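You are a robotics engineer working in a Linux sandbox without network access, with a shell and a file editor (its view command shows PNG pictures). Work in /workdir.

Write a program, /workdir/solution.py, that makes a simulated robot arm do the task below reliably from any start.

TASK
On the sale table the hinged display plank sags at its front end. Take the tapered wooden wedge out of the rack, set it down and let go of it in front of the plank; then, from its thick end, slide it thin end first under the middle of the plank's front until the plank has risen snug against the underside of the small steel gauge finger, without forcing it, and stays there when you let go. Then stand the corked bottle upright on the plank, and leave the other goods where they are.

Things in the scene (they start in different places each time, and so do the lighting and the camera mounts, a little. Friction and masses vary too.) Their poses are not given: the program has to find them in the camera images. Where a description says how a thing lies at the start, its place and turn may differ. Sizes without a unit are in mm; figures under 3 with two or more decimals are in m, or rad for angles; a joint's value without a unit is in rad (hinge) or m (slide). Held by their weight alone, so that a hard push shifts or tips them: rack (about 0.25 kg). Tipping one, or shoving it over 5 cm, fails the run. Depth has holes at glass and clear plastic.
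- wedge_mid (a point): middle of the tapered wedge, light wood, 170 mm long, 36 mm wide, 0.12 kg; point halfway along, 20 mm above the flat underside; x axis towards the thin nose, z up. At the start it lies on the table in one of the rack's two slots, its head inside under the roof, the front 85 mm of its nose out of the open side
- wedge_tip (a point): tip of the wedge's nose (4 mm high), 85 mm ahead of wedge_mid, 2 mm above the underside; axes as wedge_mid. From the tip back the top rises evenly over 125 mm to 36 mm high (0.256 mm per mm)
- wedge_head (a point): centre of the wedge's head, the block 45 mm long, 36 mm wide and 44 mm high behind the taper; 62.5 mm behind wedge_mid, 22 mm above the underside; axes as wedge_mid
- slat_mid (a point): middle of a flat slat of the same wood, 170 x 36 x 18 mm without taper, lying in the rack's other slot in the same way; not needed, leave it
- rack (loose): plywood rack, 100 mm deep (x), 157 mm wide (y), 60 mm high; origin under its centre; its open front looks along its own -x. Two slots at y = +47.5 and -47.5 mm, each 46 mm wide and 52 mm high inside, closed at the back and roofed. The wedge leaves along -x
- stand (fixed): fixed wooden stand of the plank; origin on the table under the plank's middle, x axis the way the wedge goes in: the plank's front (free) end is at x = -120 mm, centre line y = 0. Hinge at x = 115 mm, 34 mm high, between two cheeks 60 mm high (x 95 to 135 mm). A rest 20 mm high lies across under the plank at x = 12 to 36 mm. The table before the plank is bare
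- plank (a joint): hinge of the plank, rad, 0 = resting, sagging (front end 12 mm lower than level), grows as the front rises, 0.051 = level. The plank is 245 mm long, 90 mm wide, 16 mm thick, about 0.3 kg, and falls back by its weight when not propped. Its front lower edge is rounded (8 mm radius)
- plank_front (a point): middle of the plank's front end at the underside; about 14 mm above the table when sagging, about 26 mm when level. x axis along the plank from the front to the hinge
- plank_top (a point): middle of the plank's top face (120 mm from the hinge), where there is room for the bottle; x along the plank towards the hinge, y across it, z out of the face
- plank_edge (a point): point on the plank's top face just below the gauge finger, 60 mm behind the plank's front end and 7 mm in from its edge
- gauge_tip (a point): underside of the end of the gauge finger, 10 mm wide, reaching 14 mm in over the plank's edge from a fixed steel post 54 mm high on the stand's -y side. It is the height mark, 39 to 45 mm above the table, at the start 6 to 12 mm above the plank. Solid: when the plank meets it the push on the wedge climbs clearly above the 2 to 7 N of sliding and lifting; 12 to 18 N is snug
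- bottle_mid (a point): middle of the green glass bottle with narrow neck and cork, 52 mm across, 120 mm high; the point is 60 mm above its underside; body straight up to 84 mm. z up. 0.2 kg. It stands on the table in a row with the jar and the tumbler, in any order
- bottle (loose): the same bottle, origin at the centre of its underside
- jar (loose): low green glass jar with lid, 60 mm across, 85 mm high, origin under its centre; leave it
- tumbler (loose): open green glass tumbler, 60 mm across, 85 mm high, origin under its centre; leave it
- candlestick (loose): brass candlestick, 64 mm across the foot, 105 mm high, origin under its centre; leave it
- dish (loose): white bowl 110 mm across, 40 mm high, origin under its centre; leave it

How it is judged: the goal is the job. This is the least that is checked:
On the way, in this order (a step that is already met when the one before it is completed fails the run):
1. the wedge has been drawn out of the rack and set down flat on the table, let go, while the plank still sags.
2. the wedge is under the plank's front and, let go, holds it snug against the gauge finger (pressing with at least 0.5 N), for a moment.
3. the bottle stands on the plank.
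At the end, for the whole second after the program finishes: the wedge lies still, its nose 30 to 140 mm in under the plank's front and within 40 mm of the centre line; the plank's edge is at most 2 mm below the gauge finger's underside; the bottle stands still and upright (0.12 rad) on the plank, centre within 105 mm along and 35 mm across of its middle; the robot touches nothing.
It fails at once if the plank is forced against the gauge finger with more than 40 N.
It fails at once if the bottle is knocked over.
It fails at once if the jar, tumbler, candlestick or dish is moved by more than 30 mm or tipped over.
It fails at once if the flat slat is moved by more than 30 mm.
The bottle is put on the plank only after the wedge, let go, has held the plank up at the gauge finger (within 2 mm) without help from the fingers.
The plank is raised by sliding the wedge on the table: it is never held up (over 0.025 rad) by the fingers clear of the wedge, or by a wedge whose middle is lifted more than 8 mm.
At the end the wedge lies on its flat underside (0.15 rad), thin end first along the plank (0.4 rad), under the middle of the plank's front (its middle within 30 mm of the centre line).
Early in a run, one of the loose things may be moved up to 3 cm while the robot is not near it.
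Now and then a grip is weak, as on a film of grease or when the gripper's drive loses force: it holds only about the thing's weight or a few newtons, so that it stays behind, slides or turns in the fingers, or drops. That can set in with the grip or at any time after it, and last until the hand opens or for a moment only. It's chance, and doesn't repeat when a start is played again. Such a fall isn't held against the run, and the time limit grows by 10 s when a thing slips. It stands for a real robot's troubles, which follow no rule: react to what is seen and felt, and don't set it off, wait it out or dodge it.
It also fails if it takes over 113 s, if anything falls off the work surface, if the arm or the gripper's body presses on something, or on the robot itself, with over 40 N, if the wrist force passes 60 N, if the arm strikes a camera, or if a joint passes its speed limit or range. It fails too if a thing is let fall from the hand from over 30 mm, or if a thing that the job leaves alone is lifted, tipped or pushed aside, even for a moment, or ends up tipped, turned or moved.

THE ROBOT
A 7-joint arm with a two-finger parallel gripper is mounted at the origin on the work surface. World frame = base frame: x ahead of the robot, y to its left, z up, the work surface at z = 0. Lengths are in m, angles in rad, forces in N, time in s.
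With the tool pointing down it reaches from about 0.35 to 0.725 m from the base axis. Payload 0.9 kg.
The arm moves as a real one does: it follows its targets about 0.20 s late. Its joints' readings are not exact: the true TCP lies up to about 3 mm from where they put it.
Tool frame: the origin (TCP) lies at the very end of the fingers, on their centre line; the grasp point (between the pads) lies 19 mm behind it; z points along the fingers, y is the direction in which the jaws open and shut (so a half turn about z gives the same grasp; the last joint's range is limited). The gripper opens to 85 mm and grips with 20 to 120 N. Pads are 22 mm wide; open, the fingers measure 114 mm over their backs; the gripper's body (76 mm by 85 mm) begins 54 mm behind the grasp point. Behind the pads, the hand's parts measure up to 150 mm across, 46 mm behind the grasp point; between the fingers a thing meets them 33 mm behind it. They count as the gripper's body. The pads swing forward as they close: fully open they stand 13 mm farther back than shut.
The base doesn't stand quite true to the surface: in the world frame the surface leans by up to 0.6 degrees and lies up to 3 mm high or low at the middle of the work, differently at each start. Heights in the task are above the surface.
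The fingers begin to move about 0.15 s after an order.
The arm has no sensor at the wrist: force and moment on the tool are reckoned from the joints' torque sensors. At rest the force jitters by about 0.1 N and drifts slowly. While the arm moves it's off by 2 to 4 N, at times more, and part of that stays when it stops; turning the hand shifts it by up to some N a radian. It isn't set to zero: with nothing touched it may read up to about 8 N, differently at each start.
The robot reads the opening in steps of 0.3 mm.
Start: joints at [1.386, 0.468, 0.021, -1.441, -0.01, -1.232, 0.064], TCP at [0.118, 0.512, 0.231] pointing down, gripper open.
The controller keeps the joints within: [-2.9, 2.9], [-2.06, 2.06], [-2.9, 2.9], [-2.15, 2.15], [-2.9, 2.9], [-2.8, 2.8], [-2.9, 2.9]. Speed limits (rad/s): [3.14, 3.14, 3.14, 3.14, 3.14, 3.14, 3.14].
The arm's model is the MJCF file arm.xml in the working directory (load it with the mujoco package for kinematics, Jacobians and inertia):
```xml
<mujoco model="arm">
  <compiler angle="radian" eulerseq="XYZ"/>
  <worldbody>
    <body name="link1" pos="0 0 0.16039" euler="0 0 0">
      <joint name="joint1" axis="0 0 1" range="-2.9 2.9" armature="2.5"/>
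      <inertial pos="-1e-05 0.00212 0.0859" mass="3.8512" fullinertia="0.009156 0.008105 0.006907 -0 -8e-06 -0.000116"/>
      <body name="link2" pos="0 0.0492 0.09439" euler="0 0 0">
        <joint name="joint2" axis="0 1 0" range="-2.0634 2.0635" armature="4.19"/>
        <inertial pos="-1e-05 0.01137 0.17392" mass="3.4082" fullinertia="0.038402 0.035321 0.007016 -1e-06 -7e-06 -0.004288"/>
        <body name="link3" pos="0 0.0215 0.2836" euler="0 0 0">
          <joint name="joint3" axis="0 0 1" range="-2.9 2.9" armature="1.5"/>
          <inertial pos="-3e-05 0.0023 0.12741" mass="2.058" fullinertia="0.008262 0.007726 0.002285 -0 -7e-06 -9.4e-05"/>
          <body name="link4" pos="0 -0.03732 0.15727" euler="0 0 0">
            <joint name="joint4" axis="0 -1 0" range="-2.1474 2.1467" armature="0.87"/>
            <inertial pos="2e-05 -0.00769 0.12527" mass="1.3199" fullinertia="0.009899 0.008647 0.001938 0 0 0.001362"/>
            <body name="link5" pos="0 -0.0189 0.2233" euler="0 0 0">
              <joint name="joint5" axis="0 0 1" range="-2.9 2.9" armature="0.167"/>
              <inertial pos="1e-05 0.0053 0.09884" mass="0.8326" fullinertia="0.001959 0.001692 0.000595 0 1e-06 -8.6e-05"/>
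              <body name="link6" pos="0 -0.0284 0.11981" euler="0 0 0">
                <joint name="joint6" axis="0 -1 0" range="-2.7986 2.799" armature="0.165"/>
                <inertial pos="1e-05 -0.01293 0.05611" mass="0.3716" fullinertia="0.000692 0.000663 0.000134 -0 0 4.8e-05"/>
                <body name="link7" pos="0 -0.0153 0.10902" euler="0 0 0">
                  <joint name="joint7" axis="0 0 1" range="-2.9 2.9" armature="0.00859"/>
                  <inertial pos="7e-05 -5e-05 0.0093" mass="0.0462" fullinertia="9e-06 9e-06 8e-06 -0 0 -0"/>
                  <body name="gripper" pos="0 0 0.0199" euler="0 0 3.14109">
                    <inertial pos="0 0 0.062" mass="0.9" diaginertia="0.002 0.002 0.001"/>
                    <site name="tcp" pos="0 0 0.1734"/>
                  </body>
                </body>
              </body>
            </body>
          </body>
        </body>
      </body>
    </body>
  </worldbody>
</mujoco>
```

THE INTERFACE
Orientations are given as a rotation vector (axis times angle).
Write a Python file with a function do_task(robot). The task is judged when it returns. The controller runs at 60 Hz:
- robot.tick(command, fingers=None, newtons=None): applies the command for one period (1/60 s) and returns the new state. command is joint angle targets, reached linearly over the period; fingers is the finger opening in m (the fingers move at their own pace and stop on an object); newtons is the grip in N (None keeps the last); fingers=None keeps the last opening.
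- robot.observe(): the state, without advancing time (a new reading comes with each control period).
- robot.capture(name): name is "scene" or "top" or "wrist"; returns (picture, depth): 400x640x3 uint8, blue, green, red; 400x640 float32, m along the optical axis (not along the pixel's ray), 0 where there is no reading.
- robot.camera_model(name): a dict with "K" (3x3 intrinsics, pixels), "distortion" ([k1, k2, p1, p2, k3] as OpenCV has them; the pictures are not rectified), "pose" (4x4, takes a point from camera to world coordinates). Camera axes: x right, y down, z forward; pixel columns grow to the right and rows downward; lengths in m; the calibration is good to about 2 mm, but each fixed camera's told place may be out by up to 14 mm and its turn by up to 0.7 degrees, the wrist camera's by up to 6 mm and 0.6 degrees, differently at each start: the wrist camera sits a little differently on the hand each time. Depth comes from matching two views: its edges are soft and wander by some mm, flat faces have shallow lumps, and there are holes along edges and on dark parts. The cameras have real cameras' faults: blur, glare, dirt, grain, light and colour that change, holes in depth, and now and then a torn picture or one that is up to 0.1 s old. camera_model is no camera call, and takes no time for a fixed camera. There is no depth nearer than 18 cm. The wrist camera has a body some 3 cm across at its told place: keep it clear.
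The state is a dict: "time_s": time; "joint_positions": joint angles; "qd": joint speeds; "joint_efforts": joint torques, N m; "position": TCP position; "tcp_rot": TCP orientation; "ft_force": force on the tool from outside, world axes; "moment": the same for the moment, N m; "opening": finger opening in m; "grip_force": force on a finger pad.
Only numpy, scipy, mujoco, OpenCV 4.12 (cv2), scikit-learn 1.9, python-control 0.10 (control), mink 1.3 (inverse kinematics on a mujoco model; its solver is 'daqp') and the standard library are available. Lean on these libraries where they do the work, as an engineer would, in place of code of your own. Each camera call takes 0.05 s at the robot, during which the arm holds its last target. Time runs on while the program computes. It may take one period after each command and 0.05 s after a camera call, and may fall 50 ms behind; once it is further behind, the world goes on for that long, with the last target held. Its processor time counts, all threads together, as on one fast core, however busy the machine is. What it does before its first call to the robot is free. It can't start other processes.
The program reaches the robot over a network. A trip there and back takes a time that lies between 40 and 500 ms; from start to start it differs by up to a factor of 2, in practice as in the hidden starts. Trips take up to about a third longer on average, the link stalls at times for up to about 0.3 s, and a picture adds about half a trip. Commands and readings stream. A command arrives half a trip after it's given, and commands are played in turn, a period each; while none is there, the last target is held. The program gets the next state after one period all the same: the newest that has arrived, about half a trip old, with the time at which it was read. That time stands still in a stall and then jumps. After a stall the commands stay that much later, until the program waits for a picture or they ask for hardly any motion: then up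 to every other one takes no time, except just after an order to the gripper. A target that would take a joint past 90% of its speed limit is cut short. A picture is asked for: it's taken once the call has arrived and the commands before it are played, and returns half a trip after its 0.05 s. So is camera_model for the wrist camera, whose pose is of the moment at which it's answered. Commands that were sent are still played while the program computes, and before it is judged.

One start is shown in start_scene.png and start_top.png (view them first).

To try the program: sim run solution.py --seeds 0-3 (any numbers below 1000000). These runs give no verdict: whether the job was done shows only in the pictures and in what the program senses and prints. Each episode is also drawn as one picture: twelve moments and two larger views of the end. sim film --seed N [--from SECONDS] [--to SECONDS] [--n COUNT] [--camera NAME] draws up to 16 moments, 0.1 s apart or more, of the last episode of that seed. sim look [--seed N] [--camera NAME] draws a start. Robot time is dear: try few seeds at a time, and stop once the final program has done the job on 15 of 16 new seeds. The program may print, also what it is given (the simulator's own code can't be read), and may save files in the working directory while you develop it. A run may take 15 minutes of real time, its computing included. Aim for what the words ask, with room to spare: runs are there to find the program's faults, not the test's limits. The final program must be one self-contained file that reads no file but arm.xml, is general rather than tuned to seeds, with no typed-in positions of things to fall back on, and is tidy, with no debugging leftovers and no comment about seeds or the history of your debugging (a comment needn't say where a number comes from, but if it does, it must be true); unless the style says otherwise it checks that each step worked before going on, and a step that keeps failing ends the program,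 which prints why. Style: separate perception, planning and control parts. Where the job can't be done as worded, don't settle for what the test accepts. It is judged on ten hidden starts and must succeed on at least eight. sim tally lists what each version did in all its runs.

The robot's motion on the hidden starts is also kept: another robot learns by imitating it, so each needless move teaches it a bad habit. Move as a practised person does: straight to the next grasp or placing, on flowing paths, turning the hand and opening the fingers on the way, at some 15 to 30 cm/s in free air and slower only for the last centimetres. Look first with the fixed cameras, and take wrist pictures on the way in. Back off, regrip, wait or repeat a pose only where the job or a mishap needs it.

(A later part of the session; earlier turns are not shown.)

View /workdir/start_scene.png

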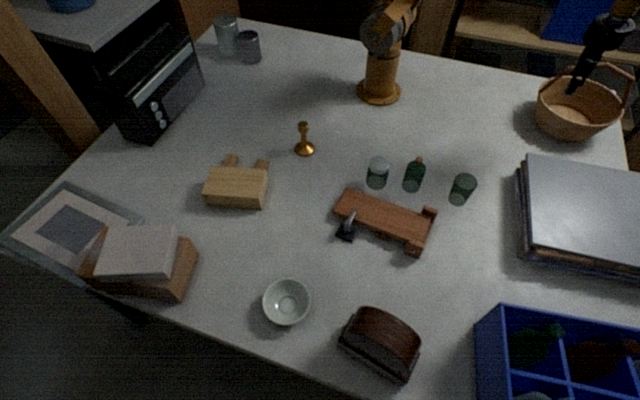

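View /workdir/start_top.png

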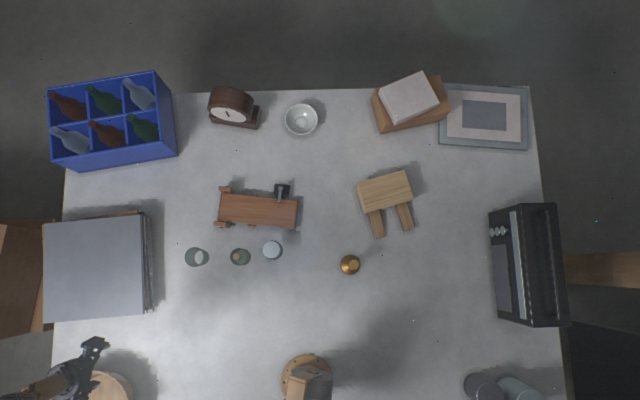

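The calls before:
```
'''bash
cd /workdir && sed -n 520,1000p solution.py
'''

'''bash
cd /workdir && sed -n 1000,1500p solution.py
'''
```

```text
    local = to_frame(lane, xy)
    finger = height[inside([(GAUGE_X - .004, GAUGE_X + .004, .034, .058, 0, 0)], local) & (height > .043)]
    on = inside([(GAUGE_X - .035, GAUGE_X + .035, -.015, .024, 0, 0)], local)
    if len(finger) < 20 or on.sum() < 200:
        return None
    return np.median(finger) - GAUGE_THICKNESS, np.polyfit(local[on, 0] - GAUGE_X, height[on], 1)[1]


# =============================================================================
# Planning
# =============================================================================

SHOULDER_HEIGHT, UPPER_ARM, FOREARM, WRIST_TO_TCP = .2548, .4409, .3431, .3023
REACH = (.383, .780)           # least and greatest distance from the shoulder to the wrist
ROOMY, TIGHT = .014, .001      # clearance that is plenty, and the least that is trusted
OVERSIZE = .003                # round things are modelled this much too big
PAD_HALF_WIDTH = .011
OPEN_FOR_WEDGE, OPEN_TO_PUSH, OPEN_FOR_NECK = .054, .014, .050
NOSE_GRIP_HEIGHT, HEAD_GRIP_HEIGHT, NECK_GRIP_HEIGHT = .0035, .024, .100
HEAD_GRIP_X = .150
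SQUEEZE_OUT = .002             # the pads carry the wedge this far forward as they tighten
PUSH_RUN_UP = .008             # gap between the fingers and the head before a push
OVERRUN = .014                 # the wedge may go this far past its expected snug depth
LAST_STRAIGHT = .010           # a steered wedge goes straight for this last stretch

# An upright convex prism: its sides as rows (normal x, normal y, offset), and a box round it.
Prism = namedtuple("Prism", "sides low high")


def prism(corners, top, normals=RING, radius=0., bottom=0.):
    corners = np.atleast_2d(corners)
    return Prism(np.float32(np.c_[normals, (corners @ normals.T).max(0) + radius]),
                 np.r_[corners.min(0) - radius, bottom], np.r_[corners.max(0) + radius, top])


def prisms(shape, place):
    normals = from_frame(place * (0, 0, 1), RING[::2])
    return [prism(from_frame(place, list(itertools.product((x0, x1), (y0, y1)))), max(a, b), normals)
            for x0, x1, y0, y1, a, b in shape]


def obstacles(scene, *without):
    """The things on the table as prisms; round things and clutter are a little oversize."""
    def cylinders(centre, *levels):
        return [] if centre is None else [prism(centre, top, radius=r + OVERSIZE, bottom=bottom)
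                                          for r, bottom, top in levels]

    things = {
        "plank": prisms([(*PLANK[0][:4], .046, .046), GAUGE[0]], scene.lane),
        "stand": prisms([*CHEEKS, GAUGE[1]], scene.lane),
        "rack": prisms(RACK, scene.rack),
        "slat": prisms(SLAT, scene.slat),
        "wedge": prisms([(0, .07, -.018, .018, .022, .022), (.07, .125, -.018, .018, .036, .036), WEDGE[1]], scene.wedge),
        "bottle": cylinders(scene.bottle, (BOTTLE_RADIUS, 0, BOTTLE_SHOULDER + .008), (.014, 0, BOTTLE_HEIGHT)),
        "glasses": [p for glass in scene.glasses for p in cylinders(glass, (.030, 0, .085))],
        "candlestick": cylinders(scene.candlestick, (.032, 0, .010), (.022, 0, .017), (.009, 0, .07), (.015, .066, .105)),
        "clutter": [prism(xy, top, ConvexHull(xy).equations[:, :2], .006) for xy, top in scene.clutter],
    }
    return [p for name, group in things.items() if name not in without for p in group]


def along(corners, spacing):
    """Points along a polyline."""
    corners = np.array(corners, float)
    return np.vstack([np.linspace(a, b, int(np.linalg.norm(b - a) / spacing) + 1, endpoint=False)
                      for a, b in itertools.pairwise(corners)] + [corners[-1:]])


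def mirrored(points, *axes):
    for axis in axes:
        points = np.vstack([points, points * np.where(np.arange(3) == axis, -1, 1)])
    return np.unique(points, axis=0)


@functools.cache
def hand_points(opening):
    """Points on the outside of the fingers, their linkage, the gripper's body and the camera."""
    y = opening / 2
    z = .057 - np.sqrt(.057 ** 2 - (y - .005) ** 2)  # the pads swing back as they open
    back = along([(.011, y, z), (.011, y + .008, z), (.011, y + .0145, z + .014), (.0135, y + .016, z + .032),
                  (.0135, y + .032, z + .046), (.0135, y + .032, z + .058), (.0135, .066, .095)], .013)
    link = along([(.0195, y + .012, z + .040), (.0195, y, z + .042), (.0195, .02, .073)], .015)
    body = [along([(0, .0425, h), (.038, .0425, h), (.038, 0, h)], .02) for h in (.073, .1, .13)]
    camera = np.array([.072, -.016, .144]) + .02 * np.array([(1, 0, 0), (0, 1, 0), (0, -1, 0), (0, 0, -1)])
    return np.vstack([mirrored(np.vstack([back, back * (0, 1, 1), link, *body]), 0, 1), camera])


WEDGE_POINTS = mirrored(np.vstack([along([(0, 0, 0), (0, .018, 0), (.17, .018, 0), (.17, 0, 0)], .012),
                                   along([(.125, .018, .044), (.17, .018, .044), (.17, 0, .044)], .02)]), 1)
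BOTTLE_POINTS = np.array([(*xy, z) for xy in BOTTLE_RADIUS * RING for z in (0, BOTTLE_SHOULDER)])


def clearances(points, poses, things, far=.03):
    """For each pose, the least distance between a body's points and the prisms, up to far."""
    poses = np.atleast_2d(poses)
    world = points @ rotation_of(poses).transpose(0, 2, 1) + poses[:, None, :3]
    low, high, least = world.min(1), world.max(1), np.full(len(poses), far)
    for sides, lowest, highest in things:
        near = np.all((low < highest + far) & (high > lowest - far), axis=1)
        if near.any():
            x, y, z = np.float32(world[near]).reshape(-1, 3).T
            side = (sides[:, :2] @ np.array([x, y]) - sides[:, 2:]).max(0)
            above = np.maximum(z - highest[2], lowest[2] - z if lowest[2] else -1)
            distance = np.sqrt(side.clip(0) ** 2 + above.clip(0) ** 2) + np.minimum(np.maximum(side, above), 0)
            least[near] = np.minimum(least[near], distance.reshape(-1, len(points)).min(1))
    return least


def clearance(points, poses, things):
    return clearances(points, poses, things).min()


def arm_span(poses):
    """Distance from the shoulder to the wrist for hand poses."""
    poses = np.atleast_2d(poses)
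    return np.linalg.norm(poses[:, :3] + WRIST_TO_TCP * rotation_of(poses)[:, :, 2] - (0, 0, SHOULDER_HEIGHT), axis=1)


def spare_reach(poses):
    span = arm_span(poses)
    return np.minimum(span - REACH[0], REACH[1] - span)


def hand_clearance(opening, poses, things):
    """The hand's clearance from the prisms and from the edges of the arm's reach."""
    return min(clearance(hand_points(opening), poses, things), spare_reach(poses).min())


def choose(options):
    """The (cost, clearance checks, plan) with the best clearance less cost; None if all collide."""
    best_score, best = -np.inf, None
    for cost, checks, plan in sorted(options, key=lambda option: option[0]):
        if ROOMY - cost <= best_score:
            break
        room = ROOMY
        for check in checks:
            room = min(room, check())
            score = room - cost - 2 * ROOMY * (room < TIGHT)
            if room < -OVERSIZE or score <= best_score:
                break
        else:
            best_score, best = score, plan
    return best


def smoothstep(t):
    t = np.clip(t, 0, 1)
    return t * t * (3 - 2 * t)


def held_at(wedge_poses, grip):
    """Poses of a hand that holds the wedge at the point grip of the wedge's frame."""
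    hand = np.array(wedge_poses, float)
    hand[..., :3] += rotation_of(hand) @ grip
    return hand


def plan_route(start, goal, body, things, rise=0., drop=0., laden=False, margin=ROOMY):
    """A low, rounded path up, across and down that keeps a body's points clear.

    It is vertical for at least rise after the start and drop before the goal. A
    laden hand goes round things rather than over them, so that a load that slips
    does not fall far or onto something.
    """
    across = (goal - start)[:2]
    span = max(np.hypot(*across), 1e-3)
    sideways = np.array([-across[1], across[0], 0, 0, 0, 0]) / span
    t = np.linspace(0, 1, 16)[:, None]

    def corner(pose, vertical, above, join):
        if above[2] - pose[2] < .002:
            return pose[None]
        leave = pose + (0, 0, vertical, 0, 0, 0)
        return np.vstack([pose, (1 - t) ** 2 * leave + 2 * t * (1 - t) * above + t ** 2 * join])

    def path(level, rounding, bow, early):
        a, b = start.copy(), goal.copy()
        a[2] = max(start[2] + (rise + .012) * (rise > 0), level)
        b[2] = max(goal[2] + (drop + .012) * (drop > 0), level)
        share = min(rounding / span, .5)
        w = np.linspace(share * (a[2] - start[2] >= .002), 1 - share * (b[2] - goal[2] >= .002), 24)[:, None]
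        middle = a + w * (b - a) + 4 * w * (1 - w) * bow * sideways
        middle[:, 3:] += w * (1 - w) * early * (b - a)[3:]
        return smoothed(np.vstack([corner(start, rise, a, middle[0]), middle, corner(goal, drop, b, middle[-1])[::-1]]))

    def spare(poses):
        """Clearance beyond what is wanted: the margin, or less close to an end that is itself tight."""
        poses = resampled(poses, .012)
        room = clearances(body, poses, things)
        reach = spare_reach(poses)
        if reach.min() < min(reach[0], reach[-1], .006) - .002:
            return -np.inf, -np.inf
        wanted = [room[end] - .002 + .25 * np.linalg.norm(poses[:, :3] - poses[end, :3], axis=1) for end in (0, -1)]
        return (room - np.minimum(np.minimum(*wanted), margin)).min(), (room - min(room[0], room[-1], .003)).min()

    levels = min(start[2], goal[2]) + np.array([.032, .047, .066, .082, .108, .127, .15] + [0] * (not laden))
    bows, timings = ((0, .03, -.03, .06, -.06, .1, -.1), (0, 1, -1)) if laden else ((0,), (0,))
    options = sorted(itertools.product(levels, bows, timings if abs(goal[3] - start[3]) > .3 else (0,)),
                     key=lambda o: o[0] + .4 * abs(o[1]) + .002 * abs(o[2]))
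    tried = []
    for tightest, (level, bow, early) in itertools.product((.04, .012), options):
        if abs(bow) < .45 * span:
            poses = path(level, tightest, bow, early)
            beyond_wanted, beyond_needed = spare(poses)
            if beyond_wanted >= 0:
                rounder = (path(level, rounding, bow, early) for rounding in (.13, .08))
                return next((p for p in rounder if spare(p)[0] >= 0), poses)
            if beyond_needed > -.001:
                tried.append((round(beyond_wanted, 3), poses))
    if not tried:
        raise StepFailed("there is no clear path for the hand")
    return max(tried, key=lambda item: item[0])[1]


def resampled(poses, spacing):
    length = path_length(poses)
    return interpolate(length, poses, np.linspace(0, length[-1], int(length[-1] / spacing) + 2))


def smoothed(poses):
    """The path with its kinks ironed out and its ends kept."""
    padded = np.pad(resampled(poses, .002), ((10, 10), (0, 0)), "reflect", reflect_type="odd")
    return gaussian_filter1d(padded, 2.5, axis=0)[10:-10]


def path_length(poses):
    """Running length of a path, with turning counted as a distance."""
    steps = np.diff(poses, axis=0)
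    steps = np.maximum(np.linalg.norm(steps[:, :3], axis=1), .16 * np.linalg.norm(steps[:, 3:], axis=1))
    return np.r_[0, np.cumsum(steps + 1e-9)]


def interpolate(length, poses, at):
    return np.stack([np.interp(at, length, column) for column in poses.T], -1)


def plan_grip(scene):
    """Where to take the wedge, in its frame: as near its centre of mass as the rack allows."""
    exposed = WEDGE_LENGTH - scene.wedge_in_rack()
    return np.array([min(.100, exposed - .026), 0, NOSE_GRIP_HEIGHT])


def plan_draw(scene, grip):
    """Hand poses that free the wedge and lift it a little.

    It comes out of its slot straight or, if something stands in its way, with
    its nose raised and swung aside as far as the slot allows.
    """
    buried = scene.wedge_in_rack()
    if buried < -.002:
        return held_at(pose_at(scene.wedge, np.array([0, SQUEEZE_OUT + .014])), grip)
    start = to_frame(scene.rack, scene.wedge)
    slot = np.sign(from_frame(start, (WEDGE_LENGTH, 0))[1]) * SLOT_Y
    pulled = np.linspace(0, max(buried, 0) + .016, 40)
    left = buried - pulled
    settle = smoothstep(pulled / .02)

    def wedge_poses(swing, pitch):
        within = left.clip(.001)
        allowed = np.arcsin(np.minimum((SLOT_WIDTH - .004) / np.hypot(WEDGE_WIDTH, within), 1)) - np.arctan2(WEDGE_WIDTH, within)
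        allowed[np.hypot(WEDGE_WIDTH, within) < SLOT_WIDTH - .004] = np.inf
        yaw = np.sign(swing) * np.minimum(allowed, abs(swing) * smoothstep(pulled / pulled[-1] * 1.3))
        rear = np.c_[RACK_MOUTH + left - (WEDGE_WIDTH / 2 * np.abs(np.sin(yaw))), slot + within / 2 * np.tan(yaw)]
        places = np.c_[rear - WEDGE_LENGTH * np.c_[np.cos(yaw), np.sin(yaw)], yaw]
        places += (1 - settle[:, None]) * (start - places[0])
        tilt = np.minimum(pitch * smoothstep(pulled / (.35 * pitch + .005)), .004 / within.clip(max=.045))
        height = (SQUEEZE_OUT + .002) * settle + WEDGE_LENGTH * np.sin(tilt) + .012 * (1 - (pulled[-1] - pulled) / .012).clip(0) ** 2
        places = from_frame(scene.rack, places)
        places[:, 2] += scene.wedge[2] - places[0, 2]
        return pose_at(places, height, tilt)

    things = obstacles(scene, "rack", "wedge")

    def option(swing, pitch):
        poses = wedge_poses(swing, pitch)
        checks = [lambda: clearance(WEDGE_POINTS, poses[8::2], things),
                  lambda: hand_clearance(WEDGE_WIDTH, held_at(poses[::3], grip), things)]
        return .008 * abs(swing) + .02 * pitch, checks, poses

    poses = choose(itertools.starmap(option, itertools.product((0, .15, -.15, .3, -.3, .5, -.5, .7, -.7), (0, .09, .22))))
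    if poses is None:
        raise StepFailed("there is no room to draw the wedge out of the rack")
    return held_at(poses, grip)


# The wedge in the lane: its centre line crosses the plank's front at y = offset,
# with the yaw skew, and its tip is depth past that point.
Stance = namedtuple("Stance", "depth offset skew")
Slide = namedtuple("Slide", "start end steered turn_from height roll")


class SlidePlanner:
    """Chooses where to set the wedge down and how to slide it in.

    Where there is room the fingertips push on the back of the head, with the hand
    leaning away from anything tall. Where the straight lane is blocked, the wedge
    starts askew and is steered in by its head.
    """

    OFFSETS = (0, .008, -.008, .016, -.016)
    SKEWS = (0, .1, -.1, .19, -.19, .27, -.27)
    START_SKEWS = [side * skew for skew in (.25, .45, .65, .85, 1., 1.15, 1.28) for side in (1, -1)]

    def __init__(self, scene):
        self.scene = scene
        self.near_wedge = obstacles(scene, "wedge", "plank")
        self.near_hand = obstacles(scene, "wedge")
        ends = itertools.starmap(self.end_stance, itertools.product(self.OFFSETS, self.SKEWS))
        self.true_ends = list(filter(self.is_true, ends))
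        self.wedge_room = functools.cache(self._wedge_room)
        self.hand_room = functools.cache(self._hand_room)

    def stance_of(self, place):
        x, y, skew = to_frame(self.scene.lane, place)
        return Stance(-x / np.cos(skew), y - x * np.tan(skew), skew)

    def place_of(self, stance):
        depth, offset, skew = np.broadcast_arrays(*stance)
        return from_frame(self.scene.lane, np.stack([-depth * np.cos(skew), offset - depth * np.sin(skew), skew], -1))

    def end_stance(self, offset, skew):
        return Stance(self.scene.snug_depth(skew), offset, skew)

    @staticmethod
    def is_true(end, slack=0.):
        """Whether the wedge ends along the plank and under the middle of its front."""
        middle, tip = (end.offset + (x - end.depth) * np.sin(end.skew) for x in (WEDGE_LENGTH / 2, 0))
        return abs(end.skew) < .28 + 8 * slack and abs(middle) < .019 + slack and abs(tip) < .028 + slack

    def stances(self, start, end, turn_from, count):
        """The way from start to the last straight stretch; the turn begins at the share turn_from of it.

        The later the turn, the sooner the wedge goes deep, though never as far as snug.
        """
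        t = np.linspace(0, 1, count)
        turned = smoothstep((t - turn_from) / (1 - turn_from))
        offset, skew = (a + turned * (b - a) for a, b in zip(start[1:], end[1:]))
        depth = start.depth + t * (1 + 1.5 * turn_from) * (end.depth - LAST_STRAIGHT - start.depth)
        deepest = self.scene.snug_depth(skew) - LAST_STRAIGHT - WEDGE_WIDTH / 4 * (np.abs(np.tan(skew)) - abs(np.tan(end.skew))).clip(0)
        return Stance(np.minimum(depth, np.minimum(deepest, end.depth - LAST_STRAIGHT)).clip(start.depth), offset, skew)

    def hand_poses(self, slide, stance):
        """Poses of the hand at the wedge's thick end."""
        at = (HEAD_GRIP_X, 0, 0) if slide.steered else (WEDGE_LENGTH + PAD_HALF_WIDTH, .01 * np.sin(slide.roll), 0)
        return held_at(pose_at(self.place_of(stance), slide.height), at) + (0, 0, 0, 0, 0, slide.roll)

    def _sweep(self, start, end, turn_from):
        way = self.stances(start, end, turn_from, 12)
        return Stance(*(np.r_[column, last] for column, last in zip(way, end._replace(depth=end.depth + OVERRUN / 2))))

    def _wedge_room(self, start, end, turn_from):
        way = self._sweep(start, end, turn_from)
        return clearance(WEDGE_POINTS, pose_at(self.place_of(way), 0), self.near_wedge)

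    def _hand_room(self, slide):
        start = slide.start if slide.steered else slide.start._replace(depth=slide.start.depth - PUSH_RUN_UP)
        poses = self.hand_poses(slide, self._sweep(start, slide.end, slide.turn_from))
        if not slide.steered:
            return hand_clearance(OPEN_TO_PUSH, poses, self.near_hand)
        return min(hand_clearance(WEDGE_WIDTH + .012, poses[[0, -1]], self.near_hand),
                   hand_clearance(WEDGE_WIDTH, poses, self.near_hand))

    def _option(self, slide, cost):
        cost += .15 * abs(slide.end.offset) + .011 * abs(slide.end.skew)
        last_part = slide._replace(start=slide.end._replace(depth=slide.end.depth - LAST_STRAIGHT), turn_from=0.)
        return cost, [lambda: self.hand_room(last_part), lambda: self.wedge_room(last_part.start, slide.end, 0.),
                      lambda: self.wedge_room(slide.start, slide.end, slide.turn_from), lambda: self.hand_room(slide)], slide

    def _pushes(self, start, slack):
        end = self.end_stance(start.offset, start.skew)
        if self.is_true(end, slack):
            for height, roll in itertools.product((.016, .028), (0, .3, -.3, .55, -.55)):
                yield self._option(Slide(start, end, False, 0., height, roll), .003 * abs(roll) + .02 * (height - .016))

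    def _steerings(self, start):
        if abs(start.skew) < 1.4 and abs(start.offset) < .09 and start.depth > -.25:
            for end, turn_from in itertools.product(self.true_ends, (0., .2, .45)):
                yield self._option(Slide(start, end, True, turn_from, HEAD_GRIP_HEIGHT, 0.),
                                   .007 + .001 * abs(start.skew - end.skew) + .0005 * turn_from)

    def from_place(self, place):
        """The slide for a wedge that lies at a place, or None."""
        start = self.stance_of(place)
        return choose([*self._pushes(start, .006), *self._steerings(start)])

    def set_down(self, grip):
        """The place in front of the plank at which to let go of the wedge held at grip."""
        @functools.cache
        def room(start):
            pose = pose_at(self.place_of(start), 0)
            return min(clearance(WEDGE_POINTS, pose, self.near_wedge),
                       hand_clearance(OPEN_FOR_WEDGE, held_at(pose, grip), self.near_hand))

        def start_at(gap, offset, skew):
            return Stance(-(gap + WEDGE_WIDTH / 2 * abs(np.sin(skew))) / np.cos(skew), offset, skew)

        def options(gaps, offsets, skews, slides):
            for gap, offset, skew in itertools.product(gaps, offsets, skews):
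                start = start_at(gap, offset, skew)
                for cost, checks, slide in slides(start):
                    yield cost + .015 * gap, [functools.partial(room, start), *checks], slide

        slide = choose([*options((.012, .04, .07, .10, .13), self.OFFSETS, self.SKEWS, lambda s: self._pushes(s, 0.)),
                        *options((.008, .03), (0, .02, -.02, .045, -.045), self.START_SKEWS, self._steerings)])
        if slide is None:
            raise StepFailed("there is no room to set the wedge down in front of the plank")
        return self.place_of(slide.start)


def comfortable_yaw(point, yaw):
    """The nearest yaw to the given one that keeps the last joint well inside its range."""
    azimuth = np.arctan2(point[1], point[0])
    return np.clip(yaw, azimuth - 2.5, azimuth + 2.5)


def look_pose(point, yaw, height):
    """The nearest pose from which the hand can look straight down on a point."""
    above_shoulder = height + WRIST_TO_TCP - SHOULDER_HEIGHT
    least, most = np.sqrt((np.array(REACH) + (.015, -.025)) ** 2 - above_shoulder ** 2)
    radius = np.hypot(*point[:2])
    xy = point[:2] * np.clip(radius, least, most) / radius
    return pose_at(np.r_[xy, comfortable_yaw(xy, yaw)], height)


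def plan_neck_pose(scene, point, base, yaw, pitches):
    """The hand's pose at the neck of a bottle at a point, turned from yaw and pitched as little as needed."""
    things = obstacles(scene, "bottle")
    poses = [pose_at(np.r_[point, comfortable_yaw(point, yaw + turn)], base + NECK_GRIP_HEIGHT + .005 * abs(pitch), pitch)
             for turn in (0, .4, -.4, .8, -.8, 1.3, -1.3, 1.9, -1.9) for pitch in pitches]
    pose = choose((.002 * abs(pose[3] - yaw) + .02 * abs(pose[4]),
                   [functools.partial(hand_clearance, OPEN_FOR_NECK, pose, things)], pose) for pose in poses)
    if pose is None:
        raise StepFailed("the hand cannot get at the bottle's neck")
    return pose


# =============================================================================
# Control
# =============================================================================

PERIOD = 1 / 60
CRUISE, GENTLE, ACCELERATION, ELBOW_SPEED = .28, .04, .7, 1.6
BUMP = 32.                     # a sudden change of force that stops any motion
TOUCH = 5.                     # a rise of force that means a load has been set down
SNUG_LOAD = (12., 17.)         # the push that is enough, and the one that the last creep tends to
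TOOL_FROM_HAND = np.diag([1., -1., -1.])


def time_path(poses, speed, gentle_end):
    """One pose per period along a path: slow in bends and over the last gentle_end."""
    length = path_length(poses)
    at = np.linspace(0, length[-1], int(length[-1] / .001) + 3)
    step = at[1]
    xyz = cv2.blur(interpolate(length, poses, at)[:, :3], (1, 9), borderType=cv2.BORDER_REPLICATE)
    bend = np.linalg.norm(np.gradient(np.gradient(xyz, step, axis=0), step, axis=0), axis=1)
    bend[:6] = bend[-6:] = 0
    span = arm_span(interpolate(length, poses, at))
    elbow = np.arccos(np.clip((span ** 2 - UPPER_ARM ** 2 - FOREARM ** 2) / (2 * UPPER_ARM * FOREARM), -1, 1))
    limit = np.minimum(np.sqrt(ACCELERATION / (bend + 1e-6)), ELBOW_SPEED / (np.abs(np.gradient(elbow, step)) + 1e-6))
    limit = limit.clip(max=speed)
    gentle = at > at[-1] - gentle_end
    limit[gentle] = limit[gentle].clip(max=GENTLE)
    limit[[0, -1]] = 0
    reach = 2 * ACCELERATION * at
    squared = np.minimum(np.minimum.accumulate(limit ** 2 - reach) + reach,
                         np.minimum.accumulate((limit ** 2 + reach)[::-1])[::-1] - reach)
    speeds = np.sqrt(squared.clip(0))
    times = np.r_[0, np.cumsum(2 * step / (speeds[1:] + speeds[:-1]))]
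    window = 8
    travelled = np.interp(np.arange(2 - window, times[-1] / PERIOD + window) * PERIOD, times, at)
    return interpolate(length, poses, np.convolve(travelled, np.ones(window) / window, "valid"))


class Arm:
    """Streams hand poses to the robot and keeps its latest readings."""

    def __init__(self, robot, model, table):
        self.robot, self.table = robot, table
        self.state = robot.observe()
        self.joints = mink.Configuration(model, np.array(self.state["joint_positions"]))
        self.tool = mink.FrameTask("tcp", "site", position_cost=1., orientation_cost=.3)
```

```text
        self.tool = mink.FrameTask("tcp", "site", position_cost=1., orientation_cost=.3)
        self.posture = mink.PostureTask(model, cost=[0, 0, .01, 0, .01, 0, 0])
        self.posture.set_target(np.zeros(7))
        self.limits = [mink.ConfigurationLimit(model, min_distance_from_limits=.03)]
        measured = self.tool_pose()
        self.target = np.r_[measured[:3, 3], Rotation.from_matrix(measured[:3, :3] @ TOOL_FROM_HAND).as_euler("ZYX")]
        self.before_grip = self.opening
        self.forces = deque([np.array(self.state["ft_force"])], maxlen=60)

    @property
    def pose(self):
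        """The last commanded pose."""
        return self.target - (0, 0, self.table.z(self.target), 0, 0, 0)

    @property
    def position(self):
        """The measured position of the TCP, with its height above the table."""
        position = np.array(self.state["position"])
        return position - (0, 0, self.table.z(position))

    @property
    def opening(self):
        return self.state["opening"]

    @property
    def lag(self):
        return np.linalg.norm(self.target[:3] - self.state["position"])

    def tool_pose(self):
        pose = np.eye(4)
        pose[:3, :3], pose[:3, 3] = Rotation.from_rotvec(self.state["tcp_rot"]).as_matrix(), self.state["position"]
        return pose

    def measured_place(self):
        tool = self.tool_pose()
        return np.r_[tool[:2, 3], np.arctan2(tool[1, 0], tool[0, 0])]

    def force(self, periods=6):
        """The force on the hand, averaged over the last periods."""
        return np.mean(list(self.forces)[-periods:], axis=0)

    def step(self, pose=None, fingers=None, newtons=None):
        """Command one period."""
        if pose is not None:
            self.target = pose + (0, 0, self.table.z(pose), 0, 0, 0)
            rotation = mink.SO3.from_matrix(rotation_of(pose) @ TOOL_FROM_HAND)
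            self.tool.set_target(mink.SE3.from_rotation_and_translation(rotation, self.target[:3]))
            for _ in range(2):
                self.joints.integrate_inplace(
                    mink.solve_ik(self.joints, [self.tool, self.posture], 1., "daqp", 1e-6, limits=self.limits), 1.)
            if np.any(np.abs(self.tool.compute_error(self.joints)) > np.repeat((.005, .05), 3)):
                raise StepFailed(f"the arm cannot reach {pose.round(3)}")
        self.state = self.robot.tick(self.joints.q, fingers, newtons)
        self.forces.append(np.array(self.state["ft_force"]))

    def wait(self, seconds, until=lambda: False):
        for _ in range(round(seconds / PERIOD)):
            if until():
                return True
            self.step()
        return until()

    def follow(self, path, speed=CRUISE, fingers=None, gentle_end=0., stop=lambda: False, lift=lambda: 0.):
        """Move along a path from the present pose, lift() higher than planned.

        Returns False if stop() or a bump cut the motion short.
        """
        poses = time_path(np.vstack([self.pose, path]), speed, gentle_end)
        lifted = 0.
        for i, pose in enumerate(poses):
            rise = np.clip(lift() - lifted, 0, GENTLE * PERIOD)
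            poses[i:, 2] += rise
            lifted += rise
            self.step(pose, fingers if i == 0 else None)
            if np.linalg.norm(self.force(3) - self.force(60)) > BUMP:
                self._fall_back(poses[:i + 1])
                return False
            if stop():
                self._brake(poses[i:])
                return False
        return True

    def lower_until_touch(self, lowest):
        """Go down slowly until the load meets something, at most to the height lowest."""
        free = self.force(30)[2]
        while self.pose[2] > lowest and self.force()[2] - free < TOUCH:
            self.step(self.pose - (0, 0, .010 * PERIOD, 0, 0, 0))

    def _brake(self, ahead, periods=12):
        """Come to rest along the poses still ahead."""
        for index in np.cumsum(np.linspace(1, 0, periods)):
            self.step(interpolate(np.arange(len(ahead)), ahead, index))

    def _fall_back(self, behind):
        """Return along the poses already commanded to just before where the hand is."""
        nearest = np.linalg.norm(behind[:, :3] - self.position, axis=1).argmin()
        for pose in behind[max(nearest - 6, 0):][::-2]:
            self.step(pose)

    def start_grip(self, newtons):
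        self.before_grip = self.opening
        self.step(fingers=0., newtons=newtons)

    def await_grip(self):
        """Wait until the closing fingers have come to a stop."""
        if not self.wait(2., lambda: self.opening < self.before_grip - .001):
            raise StepFailed("the fingers do not close")
        opening, since = self.opening, self.state["time_s"]
        for _ in range(round(2. / PERIOD)):
            self.step()
            if abs(self.opening - opening) > .0005:
                opening, since = self.opening, self.state["time_s"]
            elif self.state["time_s"] - since > .08:
                return

    def release(self, opening):
        """Open the fingers, and wait until they have left the thing."""
        held = self.opening
        self.wait(.08)
        self.step(fingers=opening)
        if not self.wait(2., lambda: self.opening > min(held + .002, opening - .001)):
            raise StepFailed("the fingers do not open")

    def advance_until_snug(self, direction, expected, sliding_load):
        """Push straight on until the load climbs to snug, which should happen about expected further on.

        The force reading has no true zero. It is taken from the start of the push, and
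        later kept such that the load of sliding lies within the range sliding_load.
        The arm is springy and its readings come late, so near the end the speed is
        in proportion to the load still missing. Returns whether the load came.
        """
        start = self.pose
        sent = speed = 0.
        at_start, sliding, sampled_at = [-direction @ self.force(20)], deque(maxlen=16), 0.
        while True:
            reached = direction @ (self.position - start[:3])
            push = -direction @ self.force()
            if reached < .003 and sent < expected:
                at_start.append(push)
            if sampled_at + .0003 < reached < expected - .002:
                sliding.append(push)
                sampled_at = reached
            zero = np.median(at_start)
            if len(sliding) > 8:
                zero = np.clip(zero, np.median(sliding) - sliding_load[1], np.median(sliding) - sliding_load[0])
            load = push - zero
            if load > SNUG_LOAD[0]:
                return True
            if reached > expected + OVERRUN - .003 or sent > expected + OVERRUN + .012:
                return False
            creep = min((SNUG_LOAD[1] - load) * .0004, .005)
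            wanted = max(creep, min(np.sqrt(max(expected - .001 - sent, 0) * .15), .07))
            speed = min(speed + ACCELERATION * PERIOD / 2, wanted)
            sent += speed * PERIOD
            self.step(start + np.r_[sent * direction, 0, 0, 0])


class Grasp:
    """Watches the fingers' opening while they should be holding a thing of a given width."""

    def __init__(self, arm, width):
        self.arm, self.width = arm, width
        self.gripped = arm.opening
        self.last_held = arm.measured_place()

    def lost(self):
        if self.arm.opening < self.width - .006:
            return True
        self.last_held = self.arm.measured_place()
        return False

    def neck_slide(self):
        """A generous guess at how far the bottle has slid: the fingers close a little as it nears their tips."""
        closed = self.gripped - self.arm.opening
        return min(9 * closed + .003, .019) if closed > .00045 else 0.


# =============================================================================
# The job
# =============================================================================

ATTEMPTS = 4
MOST_SINK = .0073              # a held wedge whose head seems lower than this has slipped
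MOST_GAP = .0009               # a measured gap under the gauge that still counts as touching
NOSE_GRIP_N, HEAD_GRIP_N, NECK_GRIP_N = 42., 27., 21.


class Job:
    def __init__(self, robot, model):
        self.robot = robot
        self.table = Table()
        self.arm = Arm(robot, model, self.table)
        self.top = Camera(robot.camera_model("top"))
        self.wrist = Camera(robot.camera_model("wrist"))
        self.mount = WristMount(self.wrist, self.arm.tool_pose())
        self.top_offset = np.zeros(2)
        self.scene = None

    def run(self):
        self.survey()
        self.look_at_stand()
        self.look_at_rack()
        slide = self.fetch_wedge()
        self.prop_plank(slide)
        self.stand_bottle()

    # --- Looking and moving ---

    def top_view(self):
        return View(self.robot.capture("top")[1], self.top, self.top.pose)

    def wrist_view(self, settle=.3):
        """A wrist picture with the arm at rest."""
        arm = self.arm
        arm.wait(settle)
        for _ in range(ATTEMPTS):
            picture, depth = self.robot.capture("wrist")
            arm.state = self.robot.observe()
            if arm.lag < .0018:
                break
        if arm.opening > .0845:
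            self.mount.calibrate(picture)
        view = View(depth, self.wrist, arm.tool_pose() @ self.mount.pose)
        self.table.add(view, from_wrist=True)
        return view

    def move(self, goal, fingers=None, without=(), rise=0., drop=0., gentle_end=0., back_off=0.):
        """Take the empty hand to a pose, if asked first backing off along its own x."""
        start = held_at(self.arm.pose, (back_off, 0, 0))
        body = hand_points(round(max(self.arm.opening, fingers or 0), 3))
        path = plan_route(start, goal, body, obstacles(self.scene, *without), rise, drop)
        if not self.arm.follow(path, fingers=fingers, gentle_end=gentle_end):
            raise StepFailed("the hand bumped into something")

    def survey(self):
        """Find everything from above, and calibrate the wrist camera on the fingertips."""
        self.mount.calibrate(self.robot.capture("wrist")[0])
        for attempt in range(ATTEMPTS):
            view = self.top_view()
            try:
                self.scene = read_scene(view)
                return self.table.add(view, from_wrist=False)
            except StepFailed:
                if attempt == ATTEMPTS - 1:
                    raise

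    def follow_goods(self, view):
        """Update the goods that a new top view shows; one of them may have been moved."""
        scene = self.scene

        def updated(old, seen):
            seen = [s + self.top_offset for s in seen if s is not None]
            return next((s for s in seen if old is None or np.hypot(*(s - old)) < .045), old)

        bottle, glasses = find_glassware(view)
        scene.bottle = updated(scene.bottle, [bottle])
        scene.glasses = [updated(glass, glasses) for glass in scene.glasses]
        scene.candlestick = updated(scene.candlestick, [find_candlestick(view)])

    def look_at_stand(self):
        """On the way to the rack, measure the plank and the gauge, and tie the top view to them."""
        scene = self.scene
        for attempt in range(ATTEMPTS):
            aside = .025 * attempt  # glare and dirt fall elsewhere from another viewpoint
            self.move(look_pose(from_frame(scene.lane, (-.03 + aside, -.035)), scene.lane[2] + np.pi / 2, .19))
            self.follow_goods(self.top_view())
            view = self.wrist_view(settle=0)
            fit = refine_lane(view, scene.lane)
            gauge = read_gauge(view, fit.place)
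            if fit.match > .85 and gauge:
                self.top_offset = fit.place[:2] - scene.lane[:2]
                scene.shift(self.top_offset)
                scene.lane, scene.gauge_height = fit.place, np.clip(gauge[0], *GAUGE_RANGE)
                return
        raise StepFailed("the plank and its gauge are not to be seen from close by")

    def look_at_rack(self):
        """From above the wedge's nose, measure the rack, the pieces in it and a candlestick close by."""
        scene = self.scene
        side = np.sign(to_frame(scene.rack, scene.wedge)[1])
        for _ in range(ATTEMPTS):
            tip = slot_place(scene.rack, side)
            crowded = scene.candlestick is not None and np.hypot(*(scene.candlestick - tip[:2])) < .14
            along_nose, height = (-.005, .19) if crowded else (.03, .16)
            self.move(look_pose(from_frame(tip, (along_nose, 0)), tip[2], height))
            self.follow_goods(self.top_view())
            view = self.wrist_view(settle=0)
            rack = fit_shape(view, RACK, scene.rack, softness=(.05, .008, .002))
            wedge, slat = find_pieces(view, rack.place)
            if min(rack.match, wedge.match, slat.match) > .8 and rack.seen > 3000:
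                scene.rack, scene.wedge, scene.slat = rack.place, wedge.place, slat.place
                if crowded:
                    scene.candlestick = refine_candlestick(view, scene)
                return
            if rack.match > .8:
                scene.rack = rack.place
        raise StepFailed("the wedge is not to be seen in the rack")

    def look_at_wedge(self, after_mishap=False):
        """Rise above the wedge that was just let go and find it, from higher up if need be."""
        scene = self.scene
        for height in (.17, .28) if after_mishap else (.10, .18, .28):
            pose = look_pose(from_frame(scene.wedge, (.12 - height / 3, 0)), self.arm.pose[3], height)
            self.move(pose, without=["wedge"], rise=.02)
            view = self.wrist_view()
            if after_mishap:
                self.follow_rack(view)
            found = find_wedge(view, scene)
            if found is not None:
                scene.wedge = found
                return
        raise StepFailed("the wedge is not lying flat anywhere in view")

    def follow_rack(self, view):
        """Update the rack and the slat if a view shows them: a slip may have nudged them."""
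        scene = self.scene
        rack = fit_shape(view, RACK, scene.rack, softness=(.016, .006, .002))
        slat = fit_shape(view, SLAT, scene.slat, [(RACK, rack.place)], (.008, .002))
        nudge = np.abs(to_frame(scene.rack, rack.place))
        if min(rack.match, slat.match) > .9 and min(rack.seen / 4, slat.seen) > 1000 and np.all(nudge < (.03, .03, .2)):
            scene.rack, scene.slat = rack.place, slat.place

    def look_at_gauge(self, back_off):
        """Rise above the plank's front and find the wedge; returns the gap under the gauge."""
        scene = self.scene
        for attempt in range(ATTEMPTS):
            pose = look_pose(from_frame(scene.lane, (-.05, .02 * attempt)), self.arm.pose[3], .14)
            if attempt:
                self.move(pose)
            else:
                self.move(pose, rise=.025, back_off=back_off)
            view = self.wrist_view()
            gauge = read_gauge(view, scene.lane)
            if gauge:
                wedge = find_wedge(view, scene)
                if wedge is None:
                    self.look_at_wedge(after_mishap=True)
                else:
                    scene.wedge = wedge
                return gauge[0] - gauge[1]
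        raise StepFailed("the gauge is not to be seen")

    def look_at_bottle(self, fingers=None):
        """Rise above the bottle and find its cork; returns the height that it stands on."""
        scene, arm = self.scene, self.arm
        plank_top = scene.raised_top(PLANK_MIDDLE_X)
        for extra in (0, .09):
            over_plank = inside(PLANK, to_frame(scene.lane, scene.bottle), .01)
            pose = look_pose(scene.bottle, arm.pose[3], BOTTLE_HEIGHT + .055 + plank_top * over_plank + extra)
            self.move(pose, fingers, without=["bottle"], rise=.02 * (arm.pose[2] < pose[2] - .05))
            view = self.wrist_view()
            for base in (0., plank_top):
                cork = find_cork(view, scene.bottle, .06 + extra, base)
                if cork is not None:
                    scene.bottle = cork
                    return base and scene.raised_top(to_frame(scene.lane, cork)[0])
        raise StepFailed("the bottle is not standing upright anywhere in view")

    # --- The steps ---

    def plan_slide(self):
        """How to slide the wedge in from where it lies; None if it has to be carried first."""
        return SlidePlanner(self.scene).from_place(self.scene.wedge) if self.scene.wedge_in_rack() < 0 else None

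    def fetch_wedge(self):
        """Bring the wedge in front of the plank and let go of it there; returns the slide from there."""
        for _ in range(ATTEMPTS):
            arrived = self.carry_wedge()
            self.arm.release(OPEN_FOR_WEDGE)
            self.look_at_wedge(after_mishap=not arrived)
            slide = self.plan_slide()
            if slide:
                print("The wedge lies in front of the plank.")
                return slide
            print("The wedge slipped on the way; taking it again.")
        raise StepFailed("the wedge could not be brought in front of the plank")

    def carry_wedge(self):
        """Grip the wedge, draw it out and set it down. Returns False if it slips."""
        arm, scene = self.arm, self.scene
        grip = plan_grip(scene)
        draw = plan_draw(scene, grip)
        goal = SlidePlanner(scene).set_down(grip)
        body = np.vstack([hand_points(WEDGE_WIDTH), WEDGE_POINTS - grip])
        self.move(draw[0], OPEN_FOR_WEDGE, without=["wedge"], drop=.02, gentle_end=.008)
        arm.start_grip(NOSE_GRIP_N)
        route = plan_route(draw[-1], held_at(pose_at(goal, SQUEEZE_OUT), grip), body, obstacles(scene, "wedge"), drop=.004, laden=True)
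        arm.await_grip()
        grasp = Grasp(arm, WEDGE_WIDTH)
        if grasp.lost() or not arm.follow(draw, speed=.12, stop=grasp.lost):
            return False
        if head_sink(self.robot.capture("wrist")[0], self.wrist, self.mount.pose, grip) > MOST_SINK:
            scene.wedge = from_frame(arm.pose[[0, 1, 3]], (-grip[0], 0, 0))
            arm.follow([pose_at(arm.pose[[0, 1, 3]], grip[2] + SQUEEZE_OUT)], speed=GENTLE)
            return False
        arrived = arm.follow(route, gentle_end=.01, stop=grasp.lost)
        scene.wedge = goal if arrived else from_frame(grasp.last_held, (-grip[0], 0, 0))
        return arrived

    def prop_plank(self, slide):
        """Slide the wedge in until the plank stays up against the gauge."""
        scene = self.scene
        for _ in range(ATTEMPTS):
            planner = SlidePlanner(scene)
            felt = self.steer_in(planner, slide) if slide.steered else self.push_in(planner, slide)
            scene.wedge = planner.place_of(slide.end)
            gap = self.look_at_gauge(back_off=0 if slide.steered else .011)
            stance = planner.stance_of(scene.wedge)
            if felt and gap < MOST_GAP:
                if not planner.is_true(stance, slack=.010):
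                    raise StepFailed("the wedge went in askew")
                print(f"The plank is snug: gap {gap * 1000:.1f} mm; wedge {stance.depth * 1000:.0f} mm in, "
                      f"{stance.offset * 1000:.0f} mm aside, turned {stance.skew:.2f} rad.")
                return
            print(f"The plank is not snug (gap {gap * 1000:.1f} mm); sliding the wedge on.")
            slide = self.plan_slide() or stance.depth < .03 and self.fetch_wedge()
            if not slide:
                raise StepFailed("there is no way to slide the wedge on from where it lies")
        raise StepFailed("the plank does not stay up against the gauge")

    def advance(self, distance, sliding_load):
        """Drive the wedge straight on until the plank is snug; returns whether that was felt."""
        yaw = self.arm.pose[3]
        return self.arm.advance_until_snug(-np.array([np.cos(yaw), np.sin(yaw), 0]), distance, sliding_load)

    def push_in(self, planner, slide):
        start = slide.start._replace(depth=slide.start.depth - PUSH_RUN_UP)
        self.move(planner.hand_poses(slide, start), OPEN_TO_PUSH, drop=.01)
        return self.advance(slide.end.depth - start.depth, sliding_load=(2., 7.))

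    def steer_in(self, planner, slide):
        arm = self.arm
        way = planner.stances(slide.start, slide.end, slide.turn_from, 40)
        poses = planner.hand_poses(slide, way)
        self.move(poses[0], OPEN_FOR_WEDGE, without=["wedge"], drop=.025, gentle_end=.008)
        arm.start_grip(HEAD_GRIP_N)
        arm.await_grip()
        share = np.linspace(0, 1, len(poses))
        poses[:, 2] += 1.5 * SQUEEZE_OUT * smoothstep(8 * share) * smoothstep(8 * (1 - share))  # less drag on the table
        snug = (arm.follow(poses, speed=.07, stop=Grasp(arm, WEDGE_WIDTH).lost)
                and self.advance(slide.end.depth - way.depth[-1], sliding_load=(3., 3.)))
        arm.release(WEDGE_WIDTH + .012)
        return snug

    def stand_bottle(self):
        """Carry the bottle by its neck to the middle of the plank."""
        scene = self.scene
        base = self.look_at_bottle(OPEN_FOR_NECK)
        for _ in range(ATTEMPTS):
            self.carry_bottle(base)
            self.arm.release(OPEN_FOR_NECK)
            base = self.look_at_bottle()
            x, y = to_frame(scene.lane, scene.bottle)
            if base and abs(x - PLANK_MIDDLE_X) < .07 and abs(y) < .018:
                print(f"The bottle stands on the plank, {np.hypot(x - PLANK_MIDDLE_X, y) * 1000:.0f} mm from its middle.")
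                return
            print("The bottle slipped on the way; taking it again.")
        raise StepFailed("the bottle could not be stood on the plank")

    def carry_bottle(self, base):
        """Grip the bottle that stands at the height base and set it on the plank; ends early if it slips."""
        arm, scene = self.arm, self.scene
        spot = from_frame(scene.lane, (PLANK_MIDDLE_X, 0))
        pose = plan_neck_pose(scene, scene.bottle, base, arm.pose[3], (0, .15, .3))
        goal = plan_neck_pose(scene, spot, scene.raised_top(PLANK_MIDDLE_X), pose[3], (pose[4],))
        self.move(pose, without=["bottle"], drop=.025, gentle_end=.005)
        arm.start_grip(NECK_GRIP_N)
        hanging = (BOTTLE_POINTS - (0, 0, pose[2] - base)) @ rotation_of(pose * (0, 0, 0, 0, 1, 0))
        body = np.vstack([hand_points(NECK_WIDTH), hanging])
        route = plan_route(pose, goal, body, obstacles(scene, "bottle"), .005, .008, laden=True, margin=.022)
        arm.await_grip()
        grasp = Grasp(arm, NECK_WIDTH)
        if not grasp.lost() and arm.follow(route, speed=.22, gentle_end=.012, stop=grasp.lost, lift=grasp.neck_slide):
            arm.lower_until_touch(goal[2] + .0005)
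            scene.bottle = spot
        else:
            scene.bottle = grasp.last_held[:2]


MODEL = mujoco.MjModel.from_xml_path("arm.xml")


def do_task(robot):
    try:
        Job(robot, MODEL).run()
    except StepFailed as reason:
        print(f"Stopped: {reason}.")
```

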